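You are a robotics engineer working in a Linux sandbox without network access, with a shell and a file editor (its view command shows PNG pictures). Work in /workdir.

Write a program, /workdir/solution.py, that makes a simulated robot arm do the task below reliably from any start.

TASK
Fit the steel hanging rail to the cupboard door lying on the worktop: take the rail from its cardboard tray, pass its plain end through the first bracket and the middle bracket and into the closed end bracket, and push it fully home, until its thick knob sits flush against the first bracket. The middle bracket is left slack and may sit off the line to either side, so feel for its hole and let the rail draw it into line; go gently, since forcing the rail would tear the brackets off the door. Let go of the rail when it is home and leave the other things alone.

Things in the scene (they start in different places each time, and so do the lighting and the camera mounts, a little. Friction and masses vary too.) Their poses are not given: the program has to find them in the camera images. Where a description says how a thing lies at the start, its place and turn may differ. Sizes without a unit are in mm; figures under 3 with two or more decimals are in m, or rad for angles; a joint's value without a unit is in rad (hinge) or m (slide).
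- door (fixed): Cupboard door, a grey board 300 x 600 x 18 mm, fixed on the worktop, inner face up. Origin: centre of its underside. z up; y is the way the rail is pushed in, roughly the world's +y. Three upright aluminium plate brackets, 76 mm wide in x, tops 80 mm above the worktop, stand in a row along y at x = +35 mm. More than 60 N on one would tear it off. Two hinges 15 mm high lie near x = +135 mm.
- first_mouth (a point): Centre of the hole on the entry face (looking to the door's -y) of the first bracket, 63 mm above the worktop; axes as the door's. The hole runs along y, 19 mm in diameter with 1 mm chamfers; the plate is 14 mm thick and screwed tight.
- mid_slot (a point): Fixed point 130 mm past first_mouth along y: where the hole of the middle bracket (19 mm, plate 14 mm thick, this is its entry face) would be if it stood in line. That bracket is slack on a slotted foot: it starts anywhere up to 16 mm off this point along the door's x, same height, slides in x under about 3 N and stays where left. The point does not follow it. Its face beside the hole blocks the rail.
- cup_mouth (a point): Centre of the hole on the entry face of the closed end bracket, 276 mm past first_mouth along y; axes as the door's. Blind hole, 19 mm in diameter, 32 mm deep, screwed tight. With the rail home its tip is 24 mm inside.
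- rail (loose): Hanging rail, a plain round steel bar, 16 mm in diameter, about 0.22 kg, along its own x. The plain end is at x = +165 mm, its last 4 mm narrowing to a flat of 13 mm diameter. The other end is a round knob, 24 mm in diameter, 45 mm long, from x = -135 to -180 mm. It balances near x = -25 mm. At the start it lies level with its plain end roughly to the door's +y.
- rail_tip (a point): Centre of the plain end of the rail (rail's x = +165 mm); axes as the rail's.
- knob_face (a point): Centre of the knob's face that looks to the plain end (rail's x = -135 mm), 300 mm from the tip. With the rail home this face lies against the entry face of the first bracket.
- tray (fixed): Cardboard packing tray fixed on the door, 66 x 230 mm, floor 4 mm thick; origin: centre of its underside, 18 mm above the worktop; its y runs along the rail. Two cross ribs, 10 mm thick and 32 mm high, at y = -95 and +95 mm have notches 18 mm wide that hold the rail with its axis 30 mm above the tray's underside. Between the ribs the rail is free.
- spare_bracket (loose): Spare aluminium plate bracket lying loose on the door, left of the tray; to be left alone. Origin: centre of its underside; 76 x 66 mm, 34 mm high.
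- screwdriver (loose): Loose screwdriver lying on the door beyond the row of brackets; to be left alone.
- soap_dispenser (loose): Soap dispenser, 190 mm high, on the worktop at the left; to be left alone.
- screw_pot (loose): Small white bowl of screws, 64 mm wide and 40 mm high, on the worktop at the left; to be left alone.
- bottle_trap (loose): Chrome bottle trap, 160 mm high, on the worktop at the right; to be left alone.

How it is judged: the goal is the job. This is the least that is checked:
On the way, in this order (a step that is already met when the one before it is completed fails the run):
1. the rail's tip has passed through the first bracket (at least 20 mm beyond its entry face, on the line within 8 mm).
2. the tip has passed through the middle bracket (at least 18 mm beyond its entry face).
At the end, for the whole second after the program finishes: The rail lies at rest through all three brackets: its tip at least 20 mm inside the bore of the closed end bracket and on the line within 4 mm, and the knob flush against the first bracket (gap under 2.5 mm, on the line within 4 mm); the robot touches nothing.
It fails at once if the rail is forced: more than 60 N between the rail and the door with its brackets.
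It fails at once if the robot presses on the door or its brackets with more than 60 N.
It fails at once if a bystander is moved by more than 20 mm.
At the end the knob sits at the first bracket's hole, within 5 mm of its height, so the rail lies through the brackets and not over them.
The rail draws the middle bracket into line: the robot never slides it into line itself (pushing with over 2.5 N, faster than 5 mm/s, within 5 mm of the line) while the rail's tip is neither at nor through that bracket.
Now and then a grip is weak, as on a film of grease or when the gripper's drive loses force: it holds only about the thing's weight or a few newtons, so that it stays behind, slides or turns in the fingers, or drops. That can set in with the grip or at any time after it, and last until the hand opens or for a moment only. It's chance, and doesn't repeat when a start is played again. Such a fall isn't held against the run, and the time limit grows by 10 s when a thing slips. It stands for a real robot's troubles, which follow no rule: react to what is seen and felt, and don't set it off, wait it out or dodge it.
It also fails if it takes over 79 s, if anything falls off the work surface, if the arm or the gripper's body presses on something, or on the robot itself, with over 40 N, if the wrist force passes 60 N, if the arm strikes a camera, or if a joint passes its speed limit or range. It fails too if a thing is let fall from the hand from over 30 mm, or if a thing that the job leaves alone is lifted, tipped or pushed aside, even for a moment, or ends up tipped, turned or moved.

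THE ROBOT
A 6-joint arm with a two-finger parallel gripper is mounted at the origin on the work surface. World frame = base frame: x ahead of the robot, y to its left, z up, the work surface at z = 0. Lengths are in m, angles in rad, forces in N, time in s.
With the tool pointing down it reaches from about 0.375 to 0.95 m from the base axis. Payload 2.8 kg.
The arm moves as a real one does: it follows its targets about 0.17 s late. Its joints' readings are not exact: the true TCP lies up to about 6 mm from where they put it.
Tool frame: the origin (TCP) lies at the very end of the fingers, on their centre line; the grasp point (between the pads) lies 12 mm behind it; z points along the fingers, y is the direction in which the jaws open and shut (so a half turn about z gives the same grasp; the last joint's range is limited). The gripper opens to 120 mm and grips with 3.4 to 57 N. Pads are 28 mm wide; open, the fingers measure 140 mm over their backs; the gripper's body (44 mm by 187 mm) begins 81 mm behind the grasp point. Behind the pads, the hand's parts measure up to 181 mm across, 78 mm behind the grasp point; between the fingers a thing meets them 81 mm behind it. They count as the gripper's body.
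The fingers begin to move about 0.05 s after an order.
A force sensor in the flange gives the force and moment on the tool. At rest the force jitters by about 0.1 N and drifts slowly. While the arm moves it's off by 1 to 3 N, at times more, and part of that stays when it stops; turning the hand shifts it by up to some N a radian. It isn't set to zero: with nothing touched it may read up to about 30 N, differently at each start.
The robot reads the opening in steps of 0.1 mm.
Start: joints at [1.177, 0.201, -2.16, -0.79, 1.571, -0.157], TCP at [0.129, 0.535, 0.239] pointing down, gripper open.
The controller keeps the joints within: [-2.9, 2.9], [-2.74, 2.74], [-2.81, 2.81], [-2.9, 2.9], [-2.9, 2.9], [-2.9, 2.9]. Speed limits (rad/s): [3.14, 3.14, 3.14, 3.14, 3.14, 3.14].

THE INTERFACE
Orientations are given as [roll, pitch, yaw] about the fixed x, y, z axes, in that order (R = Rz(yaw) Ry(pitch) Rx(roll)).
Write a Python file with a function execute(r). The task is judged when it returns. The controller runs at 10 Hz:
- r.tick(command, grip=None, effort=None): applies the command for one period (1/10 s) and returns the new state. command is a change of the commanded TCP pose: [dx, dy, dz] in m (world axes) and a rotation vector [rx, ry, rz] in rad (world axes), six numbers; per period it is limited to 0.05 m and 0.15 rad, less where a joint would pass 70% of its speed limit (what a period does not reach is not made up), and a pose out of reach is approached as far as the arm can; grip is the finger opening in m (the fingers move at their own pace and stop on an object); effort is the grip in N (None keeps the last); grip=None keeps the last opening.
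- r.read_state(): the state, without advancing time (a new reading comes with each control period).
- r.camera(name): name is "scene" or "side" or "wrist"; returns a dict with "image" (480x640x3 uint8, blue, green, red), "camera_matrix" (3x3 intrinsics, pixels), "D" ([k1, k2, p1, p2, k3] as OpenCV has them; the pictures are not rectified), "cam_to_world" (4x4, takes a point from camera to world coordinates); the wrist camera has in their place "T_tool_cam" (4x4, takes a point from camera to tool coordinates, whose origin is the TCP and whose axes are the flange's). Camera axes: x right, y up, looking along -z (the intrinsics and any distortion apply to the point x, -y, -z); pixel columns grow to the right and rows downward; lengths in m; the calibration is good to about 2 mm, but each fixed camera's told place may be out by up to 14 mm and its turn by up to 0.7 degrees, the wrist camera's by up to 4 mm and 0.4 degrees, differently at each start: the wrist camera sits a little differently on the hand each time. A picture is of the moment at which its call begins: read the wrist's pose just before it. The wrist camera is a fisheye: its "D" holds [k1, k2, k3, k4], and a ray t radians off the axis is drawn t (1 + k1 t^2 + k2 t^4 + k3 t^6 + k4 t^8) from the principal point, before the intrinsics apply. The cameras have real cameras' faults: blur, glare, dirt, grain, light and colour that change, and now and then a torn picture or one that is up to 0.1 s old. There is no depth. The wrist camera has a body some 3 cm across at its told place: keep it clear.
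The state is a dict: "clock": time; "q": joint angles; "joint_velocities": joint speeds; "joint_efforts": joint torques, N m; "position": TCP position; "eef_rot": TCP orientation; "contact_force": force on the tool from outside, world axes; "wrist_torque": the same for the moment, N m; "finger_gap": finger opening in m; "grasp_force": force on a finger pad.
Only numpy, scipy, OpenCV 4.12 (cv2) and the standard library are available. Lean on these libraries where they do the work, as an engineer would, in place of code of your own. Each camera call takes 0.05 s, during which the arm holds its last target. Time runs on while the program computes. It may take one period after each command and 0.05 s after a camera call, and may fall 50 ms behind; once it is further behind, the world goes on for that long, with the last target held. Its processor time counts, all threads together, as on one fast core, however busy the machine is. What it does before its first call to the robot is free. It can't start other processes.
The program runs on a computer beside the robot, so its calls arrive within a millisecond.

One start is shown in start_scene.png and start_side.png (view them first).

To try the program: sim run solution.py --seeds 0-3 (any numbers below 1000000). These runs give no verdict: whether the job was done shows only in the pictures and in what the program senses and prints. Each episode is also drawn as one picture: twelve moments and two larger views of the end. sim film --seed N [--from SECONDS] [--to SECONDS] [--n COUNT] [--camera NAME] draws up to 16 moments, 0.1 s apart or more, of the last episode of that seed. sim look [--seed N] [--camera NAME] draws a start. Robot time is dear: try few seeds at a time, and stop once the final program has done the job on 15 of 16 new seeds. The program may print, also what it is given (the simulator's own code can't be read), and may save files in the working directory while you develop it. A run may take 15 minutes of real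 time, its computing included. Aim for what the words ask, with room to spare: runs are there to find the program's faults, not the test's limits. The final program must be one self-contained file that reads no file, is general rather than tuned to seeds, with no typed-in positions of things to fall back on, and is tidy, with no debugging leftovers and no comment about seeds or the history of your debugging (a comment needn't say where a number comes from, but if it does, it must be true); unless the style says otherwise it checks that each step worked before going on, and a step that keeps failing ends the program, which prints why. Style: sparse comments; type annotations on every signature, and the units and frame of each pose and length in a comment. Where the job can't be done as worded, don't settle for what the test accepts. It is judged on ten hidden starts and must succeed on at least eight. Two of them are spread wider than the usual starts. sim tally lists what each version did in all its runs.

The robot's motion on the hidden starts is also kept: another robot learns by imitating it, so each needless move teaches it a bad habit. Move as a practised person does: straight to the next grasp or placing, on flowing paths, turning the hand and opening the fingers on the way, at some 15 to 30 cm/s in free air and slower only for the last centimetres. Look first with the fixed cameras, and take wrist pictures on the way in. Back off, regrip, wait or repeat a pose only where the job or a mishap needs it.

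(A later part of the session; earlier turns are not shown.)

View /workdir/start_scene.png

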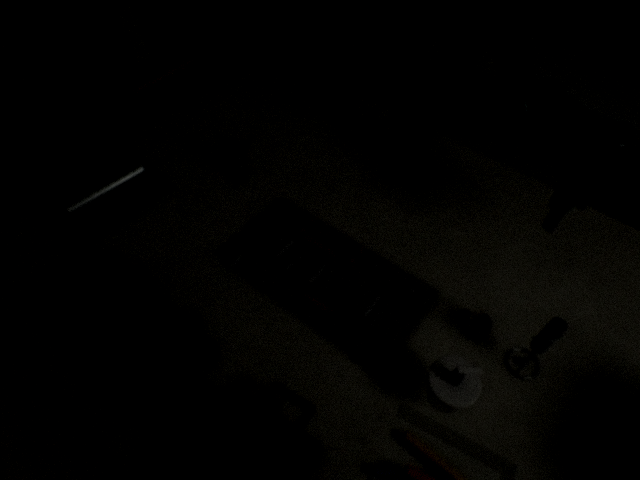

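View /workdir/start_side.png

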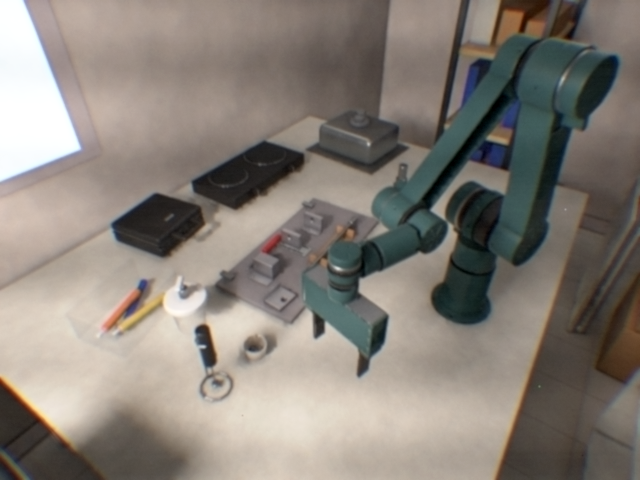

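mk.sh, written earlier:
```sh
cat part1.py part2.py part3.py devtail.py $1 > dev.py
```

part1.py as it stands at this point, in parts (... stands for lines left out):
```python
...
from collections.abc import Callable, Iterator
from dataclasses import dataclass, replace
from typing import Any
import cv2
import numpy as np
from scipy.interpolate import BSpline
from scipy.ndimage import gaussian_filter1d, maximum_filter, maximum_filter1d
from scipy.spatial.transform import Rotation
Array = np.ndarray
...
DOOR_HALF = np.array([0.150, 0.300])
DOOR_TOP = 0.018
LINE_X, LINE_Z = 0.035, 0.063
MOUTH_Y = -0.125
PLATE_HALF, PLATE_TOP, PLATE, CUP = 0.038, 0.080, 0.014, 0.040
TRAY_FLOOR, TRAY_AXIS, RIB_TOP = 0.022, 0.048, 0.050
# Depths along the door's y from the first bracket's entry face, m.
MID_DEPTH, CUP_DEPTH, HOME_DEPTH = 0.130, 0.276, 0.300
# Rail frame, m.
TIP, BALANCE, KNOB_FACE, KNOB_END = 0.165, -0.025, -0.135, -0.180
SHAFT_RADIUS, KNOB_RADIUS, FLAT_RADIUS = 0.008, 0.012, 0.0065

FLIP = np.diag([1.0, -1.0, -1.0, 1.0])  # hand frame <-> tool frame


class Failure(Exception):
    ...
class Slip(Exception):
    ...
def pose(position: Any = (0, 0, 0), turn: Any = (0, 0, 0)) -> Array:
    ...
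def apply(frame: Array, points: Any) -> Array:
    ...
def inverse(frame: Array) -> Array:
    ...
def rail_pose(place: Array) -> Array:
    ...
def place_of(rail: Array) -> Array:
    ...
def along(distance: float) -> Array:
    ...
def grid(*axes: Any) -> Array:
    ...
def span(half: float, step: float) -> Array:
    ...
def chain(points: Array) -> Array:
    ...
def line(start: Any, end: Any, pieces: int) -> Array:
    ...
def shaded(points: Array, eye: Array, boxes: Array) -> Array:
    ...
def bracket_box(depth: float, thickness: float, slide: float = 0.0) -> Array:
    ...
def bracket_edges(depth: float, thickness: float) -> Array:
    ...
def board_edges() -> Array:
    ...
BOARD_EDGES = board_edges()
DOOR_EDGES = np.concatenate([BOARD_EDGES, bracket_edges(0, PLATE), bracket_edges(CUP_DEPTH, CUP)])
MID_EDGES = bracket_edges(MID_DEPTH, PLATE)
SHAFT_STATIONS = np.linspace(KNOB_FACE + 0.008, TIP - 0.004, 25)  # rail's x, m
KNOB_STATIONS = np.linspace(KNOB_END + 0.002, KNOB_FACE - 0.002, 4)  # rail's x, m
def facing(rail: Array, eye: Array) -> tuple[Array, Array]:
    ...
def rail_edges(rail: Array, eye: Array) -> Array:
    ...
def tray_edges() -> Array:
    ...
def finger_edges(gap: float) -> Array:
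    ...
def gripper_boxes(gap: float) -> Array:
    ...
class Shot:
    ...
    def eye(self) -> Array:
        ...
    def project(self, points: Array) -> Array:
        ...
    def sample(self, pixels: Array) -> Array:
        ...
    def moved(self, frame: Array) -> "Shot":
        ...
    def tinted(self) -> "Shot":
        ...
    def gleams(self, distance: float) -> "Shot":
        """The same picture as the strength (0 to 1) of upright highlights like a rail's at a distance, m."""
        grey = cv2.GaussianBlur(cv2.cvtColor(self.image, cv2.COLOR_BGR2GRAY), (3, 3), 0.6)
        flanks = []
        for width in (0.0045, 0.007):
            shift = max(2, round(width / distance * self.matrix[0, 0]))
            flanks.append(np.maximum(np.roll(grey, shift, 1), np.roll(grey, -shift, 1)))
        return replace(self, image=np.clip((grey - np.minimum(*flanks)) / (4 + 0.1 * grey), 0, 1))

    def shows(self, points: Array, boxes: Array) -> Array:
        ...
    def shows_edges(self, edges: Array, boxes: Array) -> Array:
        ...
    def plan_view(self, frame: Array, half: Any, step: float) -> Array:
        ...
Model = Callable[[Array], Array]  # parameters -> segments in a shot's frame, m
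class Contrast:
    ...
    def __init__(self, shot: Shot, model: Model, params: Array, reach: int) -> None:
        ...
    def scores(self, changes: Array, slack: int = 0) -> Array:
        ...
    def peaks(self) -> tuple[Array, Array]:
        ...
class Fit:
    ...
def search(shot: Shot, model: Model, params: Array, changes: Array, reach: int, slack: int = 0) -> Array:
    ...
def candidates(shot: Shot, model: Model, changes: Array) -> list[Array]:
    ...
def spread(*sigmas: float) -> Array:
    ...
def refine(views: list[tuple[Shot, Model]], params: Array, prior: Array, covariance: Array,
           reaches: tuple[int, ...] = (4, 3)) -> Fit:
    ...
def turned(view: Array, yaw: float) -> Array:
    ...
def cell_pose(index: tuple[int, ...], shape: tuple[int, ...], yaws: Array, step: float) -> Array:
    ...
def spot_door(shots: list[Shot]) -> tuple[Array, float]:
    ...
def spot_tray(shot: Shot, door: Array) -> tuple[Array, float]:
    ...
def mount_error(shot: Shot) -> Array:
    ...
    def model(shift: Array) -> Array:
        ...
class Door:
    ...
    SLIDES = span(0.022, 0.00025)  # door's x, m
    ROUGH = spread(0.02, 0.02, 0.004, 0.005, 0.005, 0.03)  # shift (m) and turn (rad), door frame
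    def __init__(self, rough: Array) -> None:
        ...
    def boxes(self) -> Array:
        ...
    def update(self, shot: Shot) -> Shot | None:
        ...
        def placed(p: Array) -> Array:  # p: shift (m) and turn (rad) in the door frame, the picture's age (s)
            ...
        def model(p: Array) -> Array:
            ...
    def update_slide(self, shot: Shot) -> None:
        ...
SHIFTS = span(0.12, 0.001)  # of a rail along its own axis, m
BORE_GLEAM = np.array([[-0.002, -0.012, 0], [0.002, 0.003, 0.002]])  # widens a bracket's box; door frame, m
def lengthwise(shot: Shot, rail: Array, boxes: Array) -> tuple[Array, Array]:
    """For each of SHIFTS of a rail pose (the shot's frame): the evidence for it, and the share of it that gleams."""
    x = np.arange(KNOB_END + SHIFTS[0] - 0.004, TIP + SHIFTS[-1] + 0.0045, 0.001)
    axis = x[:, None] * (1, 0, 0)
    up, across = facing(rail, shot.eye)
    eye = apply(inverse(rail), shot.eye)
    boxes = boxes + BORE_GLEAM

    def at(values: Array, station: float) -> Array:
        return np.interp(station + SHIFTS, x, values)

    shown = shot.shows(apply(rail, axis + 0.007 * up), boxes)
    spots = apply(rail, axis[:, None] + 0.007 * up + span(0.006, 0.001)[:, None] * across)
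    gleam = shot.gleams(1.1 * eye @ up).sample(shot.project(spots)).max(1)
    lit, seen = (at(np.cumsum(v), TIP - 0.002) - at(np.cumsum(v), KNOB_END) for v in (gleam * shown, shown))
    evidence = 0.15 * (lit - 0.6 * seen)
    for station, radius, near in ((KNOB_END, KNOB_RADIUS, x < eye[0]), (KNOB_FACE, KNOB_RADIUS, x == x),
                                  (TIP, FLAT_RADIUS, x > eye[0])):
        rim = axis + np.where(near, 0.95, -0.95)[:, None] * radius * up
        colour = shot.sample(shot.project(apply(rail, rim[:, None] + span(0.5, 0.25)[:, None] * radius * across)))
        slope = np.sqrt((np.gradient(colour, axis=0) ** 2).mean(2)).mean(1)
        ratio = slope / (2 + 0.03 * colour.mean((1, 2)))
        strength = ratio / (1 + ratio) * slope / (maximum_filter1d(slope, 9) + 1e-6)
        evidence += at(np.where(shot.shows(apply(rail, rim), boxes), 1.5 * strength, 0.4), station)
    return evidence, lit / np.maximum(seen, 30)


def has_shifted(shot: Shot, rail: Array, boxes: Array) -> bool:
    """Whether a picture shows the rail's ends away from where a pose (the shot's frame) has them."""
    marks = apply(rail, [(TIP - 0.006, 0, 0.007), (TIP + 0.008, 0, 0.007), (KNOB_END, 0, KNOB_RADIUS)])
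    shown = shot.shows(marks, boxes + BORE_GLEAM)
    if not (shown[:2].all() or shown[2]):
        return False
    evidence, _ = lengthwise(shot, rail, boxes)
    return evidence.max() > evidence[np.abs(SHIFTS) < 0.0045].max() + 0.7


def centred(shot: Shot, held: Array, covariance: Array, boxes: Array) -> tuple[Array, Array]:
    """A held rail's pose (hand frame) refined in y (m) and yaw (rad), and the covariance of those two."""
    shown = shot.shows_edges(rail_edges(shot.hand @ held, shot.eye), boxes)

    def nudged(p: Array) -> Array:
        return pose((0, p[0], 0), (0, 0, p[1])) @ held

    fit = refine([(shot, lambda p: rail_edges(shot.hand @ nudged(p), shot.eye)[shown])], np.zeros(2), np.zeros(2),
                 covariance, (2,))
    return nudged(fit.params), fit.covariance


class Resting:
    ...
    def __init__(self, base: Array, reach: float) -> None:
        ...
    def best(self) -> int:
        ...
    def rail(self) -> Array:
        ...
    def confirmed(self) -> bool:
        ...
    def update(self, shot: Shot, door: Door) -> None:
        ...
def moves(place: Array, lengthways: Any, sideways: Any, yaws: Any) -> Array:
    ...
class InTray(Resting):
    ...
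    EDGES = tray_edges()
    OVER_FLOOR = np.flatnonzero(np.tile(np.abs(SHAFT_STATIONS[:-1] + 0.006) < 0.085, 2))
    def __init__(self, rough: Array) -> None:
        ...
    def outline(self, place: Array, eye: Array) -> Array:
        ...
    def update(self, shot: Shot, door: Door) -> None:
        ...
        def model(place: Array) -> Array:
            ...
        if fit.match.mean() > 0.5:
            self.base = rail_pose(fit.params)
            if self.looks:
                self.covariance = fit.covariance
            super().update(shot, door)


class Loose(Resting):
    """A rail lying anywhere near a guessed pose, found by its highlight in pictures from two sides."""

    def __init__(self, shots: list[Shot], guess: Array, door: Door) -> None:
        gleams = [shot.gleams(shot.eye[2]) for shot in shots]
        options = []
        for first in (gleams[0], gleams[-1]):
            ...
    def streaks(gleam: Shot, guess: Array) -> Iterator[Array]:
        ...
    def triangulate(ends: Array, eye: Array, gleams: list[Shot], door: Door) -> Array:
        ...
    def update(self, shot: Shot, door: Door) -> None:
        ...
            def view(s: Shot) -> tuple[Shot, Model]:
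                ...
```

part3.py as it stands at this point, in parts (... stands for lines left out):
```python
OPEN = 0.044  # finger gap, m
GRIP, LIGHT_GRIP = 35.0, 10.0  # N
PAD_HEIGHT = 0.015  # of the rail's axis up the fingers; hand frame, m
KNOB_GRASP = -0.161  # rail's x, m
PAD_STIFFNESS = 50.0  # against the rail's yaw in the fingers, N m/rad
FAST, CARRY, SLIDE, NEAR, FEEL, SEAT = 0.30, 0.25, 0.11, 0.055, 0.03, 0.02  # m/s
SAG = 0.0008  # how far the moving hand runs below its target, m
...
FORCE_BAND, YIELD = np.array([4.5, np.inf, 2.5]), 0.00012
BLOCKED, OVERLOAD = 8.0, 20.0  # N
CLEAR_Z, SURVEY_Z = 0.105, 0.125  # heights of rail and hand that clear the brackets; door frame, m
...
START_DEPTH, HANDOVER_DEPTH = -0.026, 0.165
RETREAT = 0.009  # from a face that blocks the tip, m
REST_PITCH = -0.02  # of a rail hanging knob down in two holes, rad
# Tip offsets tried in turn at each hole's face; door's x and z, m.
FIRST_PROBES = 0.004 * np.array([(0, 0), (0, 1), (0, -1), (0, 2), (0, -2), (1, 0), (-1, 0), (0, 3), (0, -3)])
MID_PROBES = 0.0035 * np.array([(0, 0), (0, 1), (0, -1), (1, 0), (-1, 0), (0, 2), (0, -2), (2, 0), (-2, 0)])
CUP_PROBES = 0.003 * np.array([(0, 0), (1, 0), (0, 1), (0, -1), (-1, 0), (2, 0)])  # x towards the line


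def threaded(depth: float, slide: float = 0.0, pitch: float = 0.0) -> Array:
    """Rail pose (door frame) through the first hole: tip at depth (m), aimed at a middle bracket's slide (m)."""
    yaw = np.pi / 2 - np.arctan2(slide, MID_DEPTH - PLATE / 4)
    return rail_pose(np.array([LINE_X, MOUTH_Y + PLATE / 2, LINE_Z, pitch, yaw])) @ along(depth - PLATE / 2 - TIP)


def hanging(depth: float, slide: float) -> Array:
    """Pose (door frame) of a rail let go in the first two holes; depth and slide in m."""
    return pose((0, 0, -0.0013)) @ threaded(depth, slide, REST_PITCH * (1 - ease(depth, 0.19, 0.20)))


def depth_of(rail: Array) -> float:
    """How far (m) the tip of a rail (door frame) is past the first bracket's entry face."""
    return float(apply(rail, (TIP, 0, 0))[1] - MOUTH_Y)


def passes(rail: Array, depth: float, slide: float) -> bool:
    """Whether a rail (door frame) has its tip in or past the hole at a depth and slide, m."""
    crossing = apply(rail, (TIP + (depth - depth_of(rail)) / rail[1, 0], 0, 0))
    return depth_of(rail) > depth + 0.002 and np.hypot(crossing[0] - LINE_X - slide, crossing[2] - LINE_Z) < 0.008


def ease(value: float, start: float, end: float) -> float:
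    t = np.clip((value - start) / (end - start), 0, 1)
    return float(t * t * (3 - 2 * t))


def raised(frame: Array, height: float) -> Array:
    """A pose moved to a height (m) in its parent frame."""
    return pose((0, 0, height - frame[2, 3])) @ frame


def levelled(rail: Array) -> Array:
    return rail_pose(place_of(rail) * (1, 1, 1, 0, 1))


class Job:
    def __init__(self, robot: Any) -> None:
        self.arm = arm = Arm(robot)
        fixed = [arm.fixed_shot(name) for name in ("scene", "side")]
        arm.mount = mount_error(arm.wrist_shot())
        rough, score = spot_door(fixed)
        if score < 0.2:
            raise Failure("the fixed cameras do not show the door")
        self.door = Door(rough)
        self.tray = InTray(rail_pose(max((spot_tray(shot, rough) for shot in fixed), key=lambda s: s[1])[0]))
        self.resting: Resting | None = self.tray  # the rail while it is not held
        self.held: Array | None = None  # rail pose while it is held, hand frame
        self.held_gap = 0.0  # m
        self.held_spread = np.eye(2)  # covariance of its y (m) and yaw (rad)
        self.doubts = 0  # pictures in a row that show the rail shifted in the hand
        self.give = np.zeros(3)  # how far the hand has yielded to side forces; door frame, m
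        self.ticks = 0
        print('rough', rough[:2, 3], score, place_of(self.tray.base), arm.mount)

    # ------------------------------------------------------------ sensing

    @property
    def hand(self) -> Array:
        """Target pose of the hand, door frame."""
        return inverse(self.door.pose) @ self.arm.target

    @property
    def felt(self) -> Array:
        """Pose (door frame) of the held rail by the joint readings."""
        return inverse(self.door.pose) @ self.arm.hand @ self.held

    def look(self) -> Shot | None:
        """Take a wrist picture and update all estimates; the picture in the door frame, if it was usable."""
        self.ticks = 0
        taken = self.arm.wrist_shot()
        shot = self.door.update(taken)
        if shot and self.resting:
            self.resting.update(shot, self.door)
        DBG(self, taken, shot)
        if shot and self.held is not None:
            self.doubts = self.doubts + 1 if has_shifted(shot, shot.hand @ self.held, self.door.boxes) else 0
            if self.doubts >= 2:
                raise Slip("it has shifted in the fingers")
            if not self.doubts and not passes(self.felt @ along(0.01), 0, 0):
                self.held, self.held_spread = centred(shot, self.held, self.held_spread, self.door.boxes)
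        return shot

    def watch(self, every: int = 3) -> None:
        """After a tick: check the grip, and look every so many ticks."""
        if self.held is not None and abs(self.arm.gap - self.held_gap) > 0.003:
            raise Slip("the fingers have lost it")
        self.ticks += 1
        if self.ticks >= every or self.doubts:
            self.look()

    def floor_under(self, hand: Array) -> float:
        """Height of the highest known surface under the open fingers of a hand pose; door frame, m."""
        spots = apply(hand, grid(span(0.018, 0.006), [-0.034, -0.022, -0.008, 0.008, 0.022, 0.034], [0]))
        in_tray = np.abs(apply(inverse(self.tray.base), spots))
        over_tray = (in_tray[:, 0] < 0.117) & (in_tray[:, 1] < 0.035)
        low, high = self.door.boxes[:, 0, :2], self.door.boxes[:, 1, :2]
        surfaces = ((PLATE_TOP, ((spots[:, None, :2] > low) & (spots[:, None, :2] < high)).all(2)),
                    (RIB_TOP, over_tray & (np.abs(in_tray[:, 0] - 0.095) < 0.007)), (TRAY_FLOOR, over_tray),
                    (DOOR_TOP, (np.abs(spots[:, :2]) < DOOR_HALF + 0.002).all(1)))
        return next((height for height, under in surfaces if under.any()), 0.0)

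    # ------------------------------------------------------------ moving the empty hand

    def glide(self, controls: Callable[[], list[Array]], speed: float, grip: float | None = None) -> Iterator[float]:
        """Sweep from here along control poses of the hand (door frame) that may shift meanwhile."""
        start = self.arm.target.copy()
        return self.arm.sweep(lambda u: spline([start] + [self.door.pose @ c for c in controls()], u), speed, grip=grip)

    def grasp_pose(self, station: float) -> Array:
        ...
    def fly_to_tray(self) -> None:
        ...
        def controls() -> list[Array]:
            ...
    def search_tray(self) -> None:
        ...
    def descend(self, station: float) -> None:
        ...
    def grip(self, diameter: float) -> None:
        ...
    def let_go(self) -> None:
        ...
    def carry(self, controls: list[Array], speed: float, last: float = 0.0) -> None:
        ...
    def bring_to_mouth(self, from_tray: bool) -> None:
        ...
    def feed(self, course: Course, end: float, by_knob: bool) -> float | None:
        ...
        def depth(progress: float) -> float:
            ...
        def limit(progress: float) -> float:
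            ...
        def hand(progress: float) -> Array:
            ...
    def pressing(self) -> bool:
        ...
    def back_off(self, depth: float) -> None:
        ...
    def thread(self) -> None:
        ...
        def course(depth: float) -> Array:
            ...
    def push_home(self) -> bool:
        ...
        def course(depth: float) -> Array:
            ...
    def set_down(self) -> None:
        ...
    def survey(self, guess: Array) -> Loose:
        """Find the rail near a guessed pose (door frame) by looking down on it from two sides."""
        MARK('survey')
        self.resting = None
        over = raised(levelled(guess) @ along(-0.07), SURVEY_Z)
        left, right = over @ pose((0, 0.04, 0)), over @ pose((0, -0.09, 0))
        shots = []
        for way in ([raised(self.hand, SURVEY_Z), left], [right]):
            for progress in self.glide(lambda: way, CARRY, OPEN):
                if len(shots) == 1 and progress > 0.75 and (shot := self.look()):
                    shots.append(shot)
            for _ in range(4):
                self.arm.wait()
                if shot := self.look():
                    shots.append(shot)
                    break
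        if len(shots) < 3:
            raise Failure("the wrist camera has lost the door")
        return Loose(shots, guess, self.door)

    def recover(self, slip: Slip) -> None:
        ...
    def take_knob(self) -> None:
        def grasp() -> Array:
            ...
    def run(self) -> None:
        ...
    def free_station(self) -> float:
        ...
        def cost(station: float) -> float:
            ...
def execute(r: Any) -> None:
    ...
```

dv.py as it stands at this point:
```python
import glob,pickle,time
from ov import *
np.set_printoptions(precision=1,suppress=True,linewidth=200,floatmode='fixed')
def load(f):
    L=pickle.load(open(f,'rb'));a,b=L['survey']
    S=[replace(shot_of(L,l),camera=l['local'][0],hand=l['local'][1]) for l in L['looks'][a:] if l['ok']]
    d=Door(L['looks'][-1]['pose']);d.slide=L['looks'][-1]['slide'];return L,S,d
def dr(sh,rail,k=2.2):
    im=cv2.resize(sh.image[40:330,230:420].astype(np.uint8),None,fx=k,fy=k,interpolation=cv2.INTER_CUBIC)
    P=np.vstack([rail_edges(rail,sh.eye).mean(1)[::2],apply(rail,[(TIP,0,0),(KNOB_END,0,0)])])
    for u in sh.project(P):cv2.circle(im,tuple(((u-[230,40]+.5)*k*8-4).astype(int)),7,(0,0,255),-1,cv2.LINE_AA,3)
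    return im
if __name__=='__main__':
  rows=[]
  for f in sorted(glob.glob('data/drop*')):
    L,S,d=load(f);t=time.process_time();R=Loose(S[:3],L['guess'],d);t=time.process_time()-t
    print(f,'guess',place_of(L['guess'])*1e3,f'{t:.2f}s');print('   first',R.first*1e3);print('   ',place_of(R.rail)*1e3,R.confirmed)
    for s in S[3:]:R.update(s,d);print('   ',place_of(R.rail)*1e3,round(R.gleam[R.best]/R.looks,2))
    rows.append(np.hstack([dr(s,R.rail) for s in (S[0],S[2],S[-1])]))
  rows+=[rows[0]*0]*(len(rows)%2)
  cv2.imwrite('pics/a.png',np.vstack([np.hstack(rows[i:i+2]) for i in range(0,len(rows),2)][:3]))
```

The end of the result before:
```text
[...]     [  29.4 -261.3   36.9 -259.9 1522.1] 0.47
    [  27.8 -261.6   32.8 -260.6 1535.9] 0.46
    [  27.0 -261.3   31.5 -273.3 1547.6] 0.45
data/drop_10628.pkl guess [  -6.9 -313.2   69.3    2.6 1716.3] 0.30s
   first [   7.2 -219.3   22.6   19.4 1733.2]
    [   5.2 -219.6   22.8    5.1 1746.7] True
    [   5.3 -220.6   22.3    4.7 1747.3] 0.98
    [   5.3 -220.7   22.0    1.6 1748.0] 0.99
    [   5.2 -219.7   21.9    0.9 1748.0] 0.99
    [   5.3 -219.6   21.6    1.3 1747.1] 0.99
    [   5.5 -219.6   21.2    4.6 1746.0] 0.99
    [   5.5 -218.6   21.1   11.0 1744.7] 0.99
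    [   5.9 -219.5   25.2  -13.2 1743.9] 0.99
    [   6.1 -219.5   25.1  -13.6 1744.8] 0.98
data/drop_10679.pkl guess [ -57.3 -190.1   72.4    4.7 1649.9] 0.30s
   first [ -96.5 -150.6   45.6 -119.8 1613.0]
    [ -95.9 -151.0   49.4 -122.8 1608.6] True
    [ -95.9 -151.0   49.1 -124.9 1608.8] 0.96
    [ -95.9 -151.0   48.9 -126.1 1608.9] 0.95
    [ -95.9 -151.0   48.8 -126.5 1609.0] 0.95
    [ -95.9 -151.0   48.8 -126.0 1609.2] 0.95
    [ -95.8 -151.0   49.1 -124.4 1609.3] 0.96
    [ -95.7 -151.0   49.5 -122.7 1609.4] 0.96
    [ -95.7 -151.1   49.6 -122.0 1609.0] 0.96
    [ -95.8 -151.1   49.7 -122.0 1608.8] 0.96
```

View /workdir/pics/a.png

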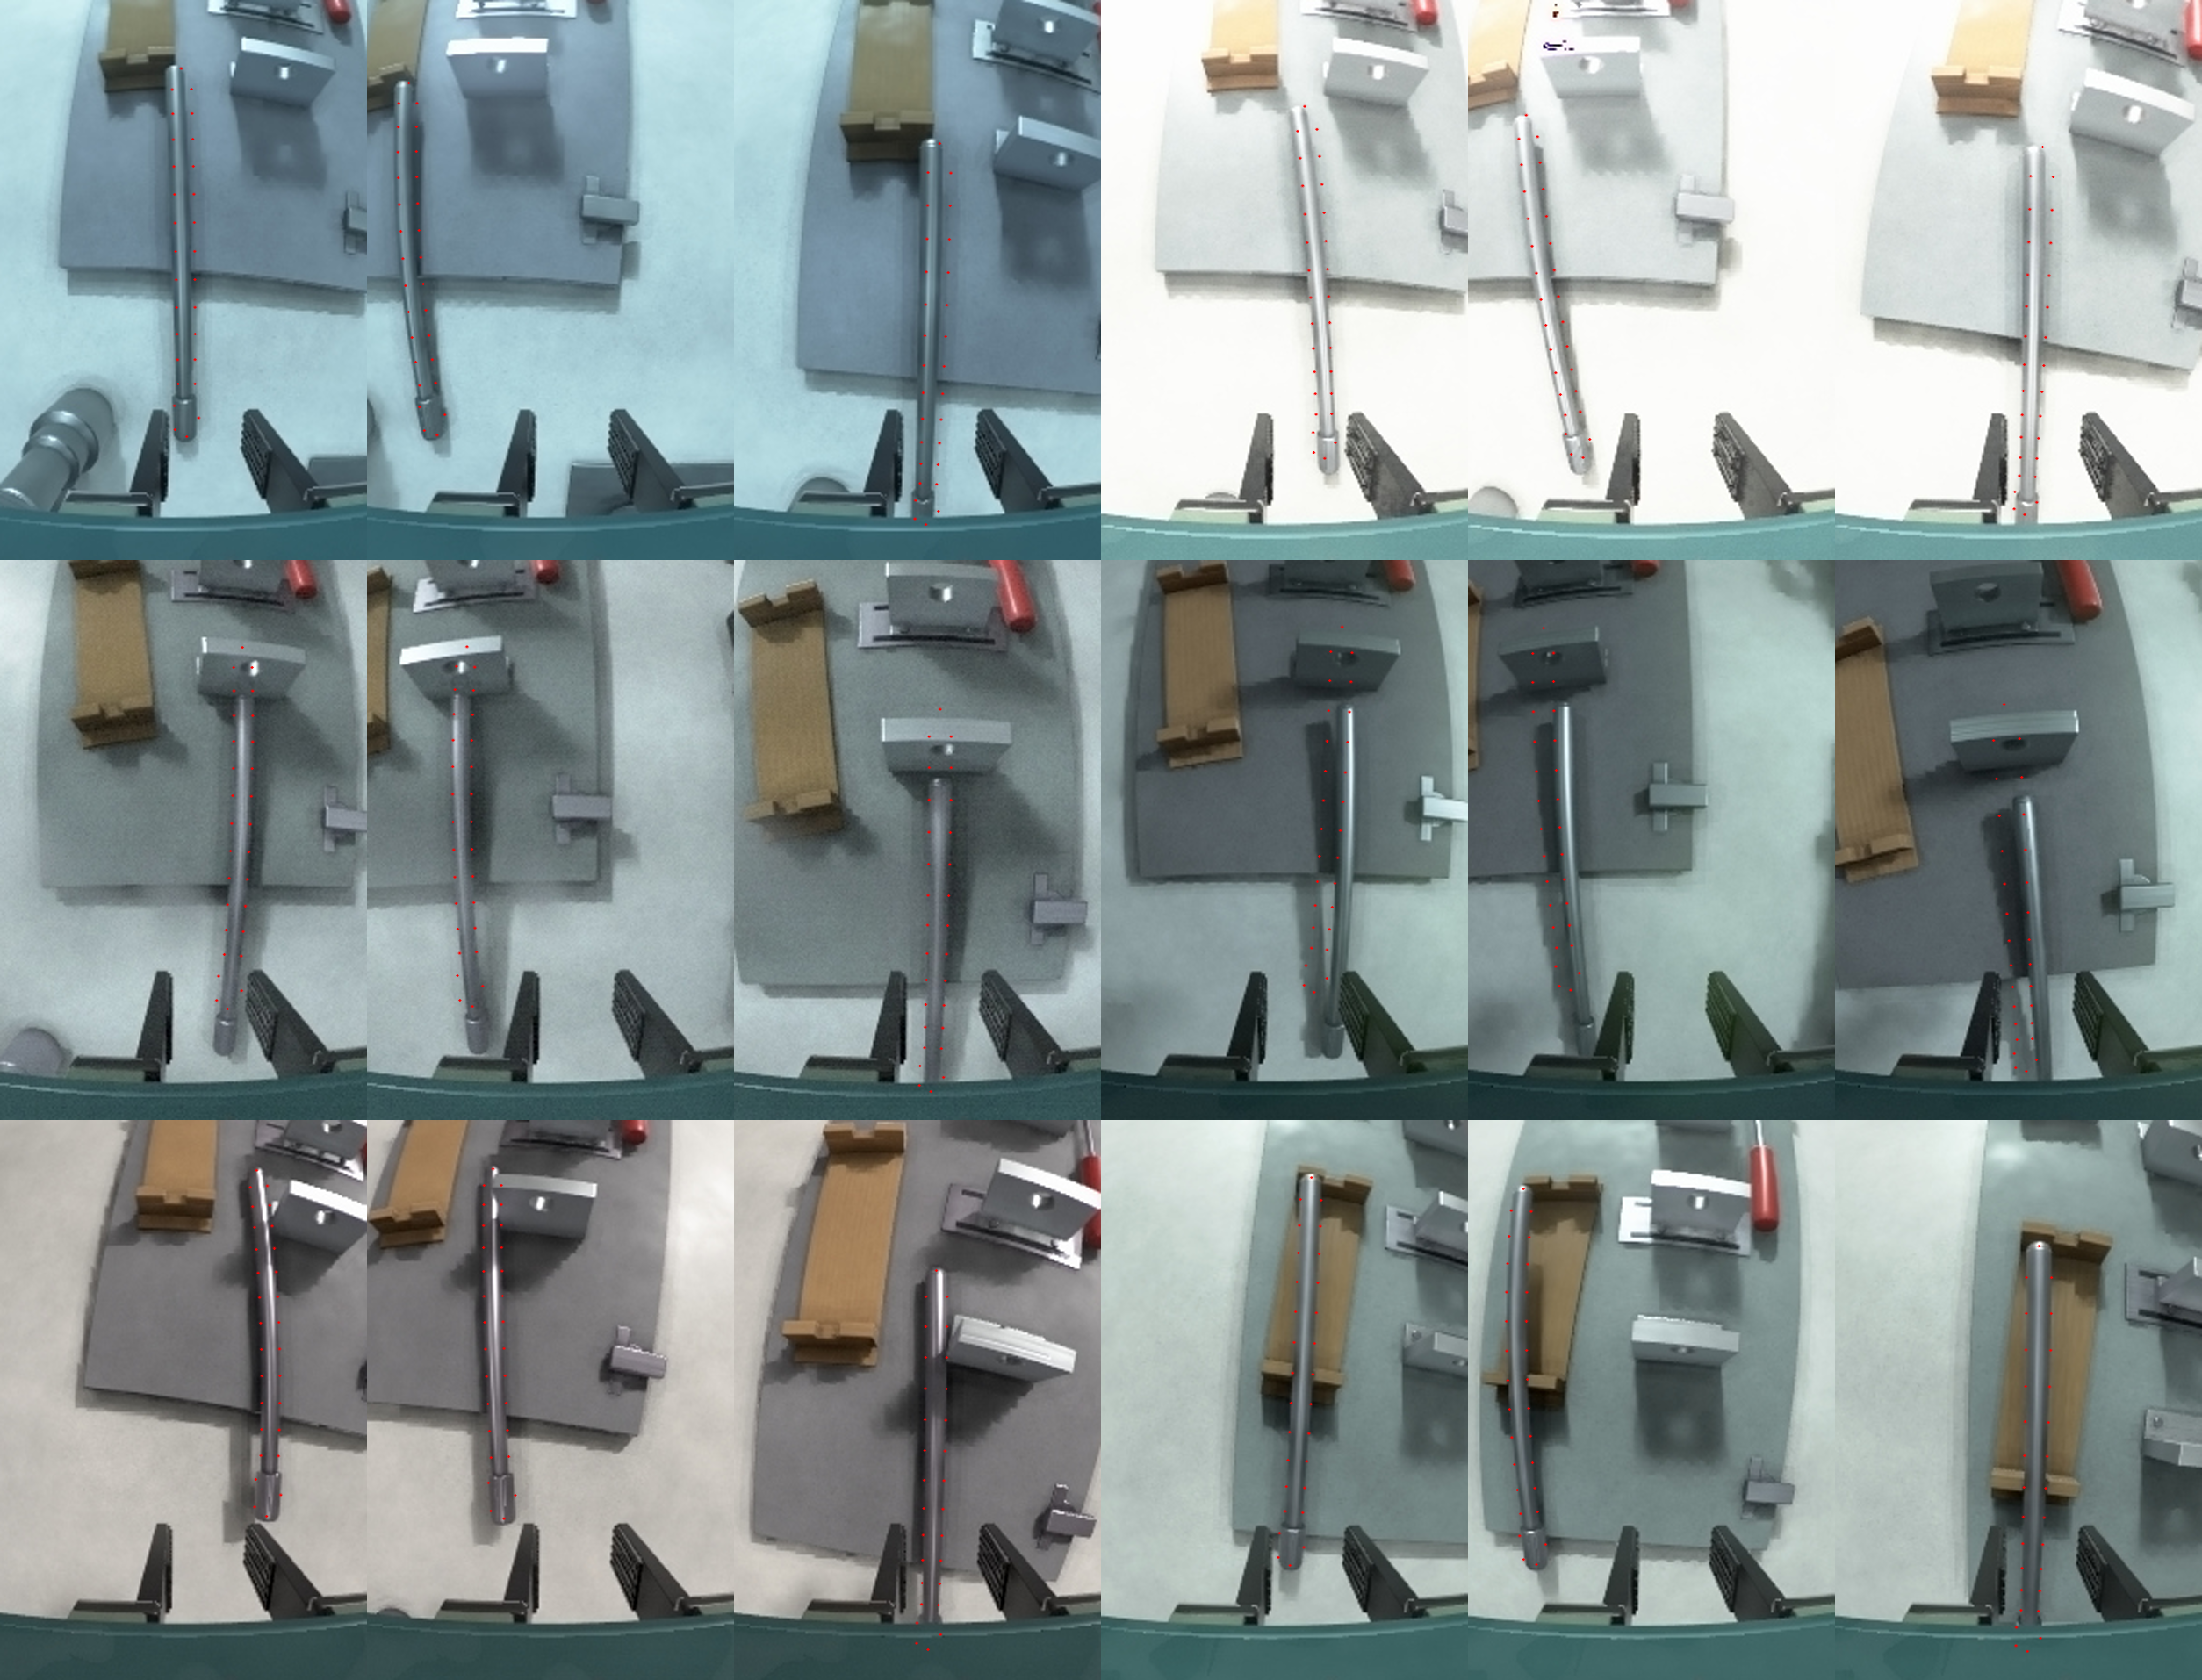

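```bash
cd /workdir; python3 - <<'E'
def rep(s,a,b):
    assert s.count(a)==1,(s.count(a),a);return s.replace(a,b)
s=open('part1.py').read()
s=rep(s,"return replace(self, image=np.clip((grey - np.minimum(*flanks)) / (4 + 0.1 * grey), 0, 1))","return replace(self, image=np.clip((grey - np.minimum(*flanks)) / (4 + 0.1 * grey), 0, 1))")
s=rep(s,"""    gleam = shot.gleams(1.1 * eye @ up).sample(shot.project(spots)).max(1)
""","""    gleam = shot.gleams(1.1 * eye @ up).sample(shot.project(spots)).max(1)
    left, middle, right = shot.sample(shot.project(apply(rail, axis[:, None] + span(0.018, 0.018)[:, None] * across))
                                      ).mean(2).T
    gleam = np.maximum(gleam, np.clip(5 * (1 - middle / (np.minimum(left, right) + 1)) - 0.5, 0, 1))  # or it is dark
""")
a=s.index("def has_shifted");b=s.index("def centred")
s=s[:a]+'''def shift_seen(shot: Shot, rail: Array, boxes: Array) -> float:
    """How far (m) along its axis a picture clearly shows the rail from a pose (the shot's frame); else 0."""
    marks = apply(rail, [(TIP - 0.006, 0, 0.007), (TIP + 0.008, 0, 0.007), (KNOB_END, 0, KNOB_RADIUS)])
    shown = shot.shows(marks, boxes + BORE_GLEAM)
    if not (shown[:2].all() or shown[2]):
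        return 0.0
    evidence, _ = lengthwise(shot, rail, boxes)
    clear = evidence.max() > evidence[np.abs(SHIFTS) < 0.0045].max() + 0.7
    return float(SHIFTS[evidence.argmax()]) if clear else 0.0


'''+s[b:]
a=s.index("class Loose(")
s=s[:a]+'''def threaded(depth: float, slide: float = 0.0, pitch: float = 0.0) -> Array:
    """Rail pose (door frame) through the first hole: tip at depth (m), aimed at a middle bracket's slide (m)."""
    yaw = np.pi / 2 - np.arctan2(slide, MID_DEPTH - PLATE / 4)
    return rail_pose(np.array([LINE_X, MOUTH_Y + PLATE / 2, LINE_Z, pitch, yaw])) @ along(depth - PLATE / 2 - TIP)


def depth_of(rail: Array) -> float:
    """How far (m) the tip of a rail (door frame) is past the first bracket's entry face."""
    return float(apply(rail, (TIP, 0, 0))[1] - MOUTH_Y)


def passes(rail: Array, depth: float, slide: float) -> bool:
    """Whether a rail (door frame) has its tip in or past the hole at a depth and slide, m."""
    crossing = apply(rail, (TIP + (depth + PLATE / 2 - depth_of(rail)) / rail[1, 0], 0, 0))
    return depth_of(rail) > depth + 0.002 and np.hypot(crossing[0] - LINE_X - slide, crossing[2] - LINE_Z) < 0.009


def surface(points: Array, door: Door, tray: Array) -> Array:
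    """Height of the topmost fixed thing at each point; the tray's pose and the rest in the door frame, m."""
    lengthways, sideways = np.abs(apply(inverse(tray), points)).T[:2]
    over_tray = (lengthways < 0.115) & (sideways < 0.033)
    over_rib = over_tray & (np.abs(lengthways - 0.095) < 0.005)
    over_bracket = ((points[:, None, :2] > door.boxes[:, 0, :2]) & (points[:, None, :2] < door.boxes[:, 1, :2]))
    return np.select([over_bracket.all(2).any(1), over_rib & (sideways > 0.006), over_rib, over_tray,
                      (np.abs(points[:, :2]) < DOOR_HALF).all(1)],
                     [PLATE_TOP, RIB_TOP, TRAY_AXIS - SHAFT_RADIUS, TRAY_FLOOR, DOOR_TOP])


class Loose(Resting):
    """A rail lying anywhere near a guessed pose, found by its highlight in pictures from two sides."""

    def __init__(self, shots: list[Shot], guess: Array, door: Door, tray: Array) -> None:
        self.shots, self.door, self.tray = shots, door, tray
        self.gleams = [shot.gleams(shot.eye[2] - 0.03) for shot in shots]
        options = []
        for first in (self.gleams[0], self.gleams[-1]):
            for ends in self.streaks(first, guess):
                rail = self.slid(self.triangulated(ends, first.eye), 0.12).rail
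                for _ in range(2):
                    rail = self.aligned(self.settled(rail))
                options.append(self.slid(rail, 0.03))
        super().__init__(self.settled(max(options, key=lambda option: option.votes.max()).rail), 0.012)
        for shot in shots:
            self.update(shot, door)

    @staticmethod
    def streaks(gleam: Shot, guess: Array) -> Iterator[Array]:
        """The strongest long streaks, each as two points on a plane just over the door; door frame, m."""
        step, yaws = 0.002, span(0.7, 0.014)
        frame = pose((*guess[:2, 3], 0.03), (0, 0, place_of(guess)[4] - np.pi / 2))
        view = gleam.plan_view(frame, (0.24, 0.34), step)
        stack = np.array([cv2.blur(turned(view, yaw), (2, 151))[90:-90:4] for yaw in yaws])
        for _ in range(2):
            yaw, row, column = np.unravel_index(stack.argmax(), stack.shape)
            stack[max(yaw - 4, 0):yaw + 5, :, max(column - 4, 0):column + 5] = 0
            streak = frame @ cell_pose((yaw, 90 + 4 * row, column), (0, *view.shape), yaws, step)
            yield apply(streak, [(0, -0.15, 0), (0, 0.15, 0)])

    def brightest(self, lines: Array) -> Array:
        """The rail pose midway between the two ends (n, 2, 3) of the line that gleams most; door frame, m."""
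        points = lines[:, :1] + np.linspace(0, 1, 30)[:, None] * (lines[:, 1:] - lines[:, :1])
        scores = sum(gleam.sample(gleam.project(points)).sum(1) for gleam in self.gleams)
        back, front = lines[scores >= 0.97 * scores.max()].mean(0)
        run = front - back
        return rail_pose(np.r_[(back + front) / 2, -np.arcsin(run[2] / np.linalg.norm(run)),
                               np.arctan2(run[1], run[0])])

    def triangulated(self, ends: Array, eye: Array) -> Array:
        """The best rail pose on the eye's rays through two points; door frame, m."""
        heights = grid(*[np.arange(0.006, 0.105, 0.002)] * 2)
        return self.brightest(eye + (ends - eye) * ((heights - eye[2]) / (ends[:, 2] - eye[2]))[..., None])

    def aligned(self, rail: Array) -> Array:
        """A rail pose (door frame) moved sideways on to the highlight."""
        ends = np.array([(-0.14, 0, 0), (0.14, 0, 0)])
        return self.brightest(apply(rail, ends + grid(*[span(0.007, 0.001)] * 2)[..., None] * (0, 1, 0)))

    def slid(self, rail: Array, reach: float) -> Resting:
        """A rail (door frame) moved along its axis, by up to reach (m), as far as the brackets allow."""
        option = Resting(rail, reach)
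        if not passes(rail @ along(0.2), 0, 0):
            tips = apply(rail, (TIP + SHIFTS)[:, None] * (1, 0, 0))[:, None]
            inside = ((tips > self.door.boxes[:, 0] + 0.003) & (tips < self.door.boxes[:, 1] - 0.003)).all(2).any(1)
            option.votes -= 100 * (np.cumsum(inside) > 0)
        for shot in self.shots:
            option.update(shot, self.door)
        return option

    def settled(self, rail: Array) -> Array:
        """A rail pose (door frame) with the height and pitch at which it rests, if those are near its own."""
        x = np.arange(KNOB_END, TIP, 0.002)
        radius = np.where(x < KNOB_FACE, KNOB_RADIUS, SHAFT_RADIUS)
        points, slopes = apply(rail, x[:, None] * (1, 0, 0)), span(0.3, 0.001)
        least = surface(points, self.door, self.tray) + radius  # height of the axis, m
        least[least > points[:, 2] + 0.012] = 0  # things it lies beside, not on
        if passes(rail, 0, 0):
            least[np.abs(points[:, 1] - MOUTH_Y).argmin()] = LINE_Z - 0.0015
            slopes = slopes[np.abs(slopes) <= (0.02 if passes(rail, MID_DEPTH, self.door.slide) else JAM_SLOPE)]
        heights = (least - slopes[:, None] * x).max(1)
        best = (heights + slopes * BALANCE + 0.008 * np.abs(slopes - rail[2, 0])).argmin()
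        if np.abs(heights[best] + slopes[best] * x - points[:, 2]).max() > 0.02:
            return rail
        return rail_pose(np.r_[rail[:2, 3], heights[best], -np.arcsin(slopes[best]), place_of(rail)[4]])
'''
s=rep(s,"# Rail frame, m.","JAM_SLOPE = 0.2  # at which the rail jams in one hole\n# Rail frame, m.")
open('part1.py','w').write(s)
s=open('part3.py').read()
a=s.index("def threaded(");b=s.index("def hanging");s=s[:a]+s[b:]
a=s.index("def depth_of(");b=s.index("def ease");s=s[:a]+s[b:]
s=s.replace("Loose(shots, guess, self.door)","Loose(shots, guess, self.door, self.tray.base)")
open('part3.py','w').write(s)
s=open('dv.py').read()
s=s.replace("Loose(S[:3],L['guess'],d)","Loose(S[:3],L['guess'],d,L['looks'][-1]['tray'])").replace("print('   first',R.first*1e3);","")
s=s.replace("for s in S[3:]:R.update(s,d);print(","for s in S[3:]:R.update(s,d)\n    print(")
open('dv.py','w').write(s)
E
sh mk.sh; python3 dv.py
```

View /workdir/pics/a.png

```text
data/drop_10447.pkl guess [  14.2 -329.7   67.8    4.0 1638.7] 0.32s
    [ -40.2 -283.8   27.4  -85.1 1661.1] True
    [ -40.2 -283.8   27.4  -85.1 1661.1] 0.95
data/drop_10526.pkl guess [  20.0 -330.2   64.8    2.3 1625.8] 0.29s
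    [  -1.0 -319.3   24.6  -70.1 1740.2] True
    [  -1.0 -319.3   24.6  -70.1 1740.2] 0.98
data/drop_10562.pkl guess [  34.9 -285.9   63.2    0.6 1569.2] 0.28s
    [  33.3 -284.1   41.3   83.8 1592.8] True
    [  33.3 -283.1   41.2   83.8 1592.8] 0.86
data/drop_10589.pkl guess [  35.4 -297.6   60.8   -1.5 1570.0] 0.29s
    [  43.4 -318.4   24.6  -70.1 1593.4] True
    [  43.4 -318.4   24.6  -70.1 1593.4] 0.71
data/drop_10628.pkl guess [  -6.9 -313.2   69.3    2.6 1716.3] 0.28s
    [   6.6 -220.7   26.0   -0.0 1730.5] True
    [   6.6 -220.7   26.0   -0.0 1730.5] 0.98
data/drop_10679.pkl guess [ -57.3 -190.1   72.4    4.7 1649.9] 0.28s
    [ -96.5 -150.9   48.5 -123.3 1612.6] True
    [ -96.5 -150.9   48.5 -123.3 1612.6] 0.97
```

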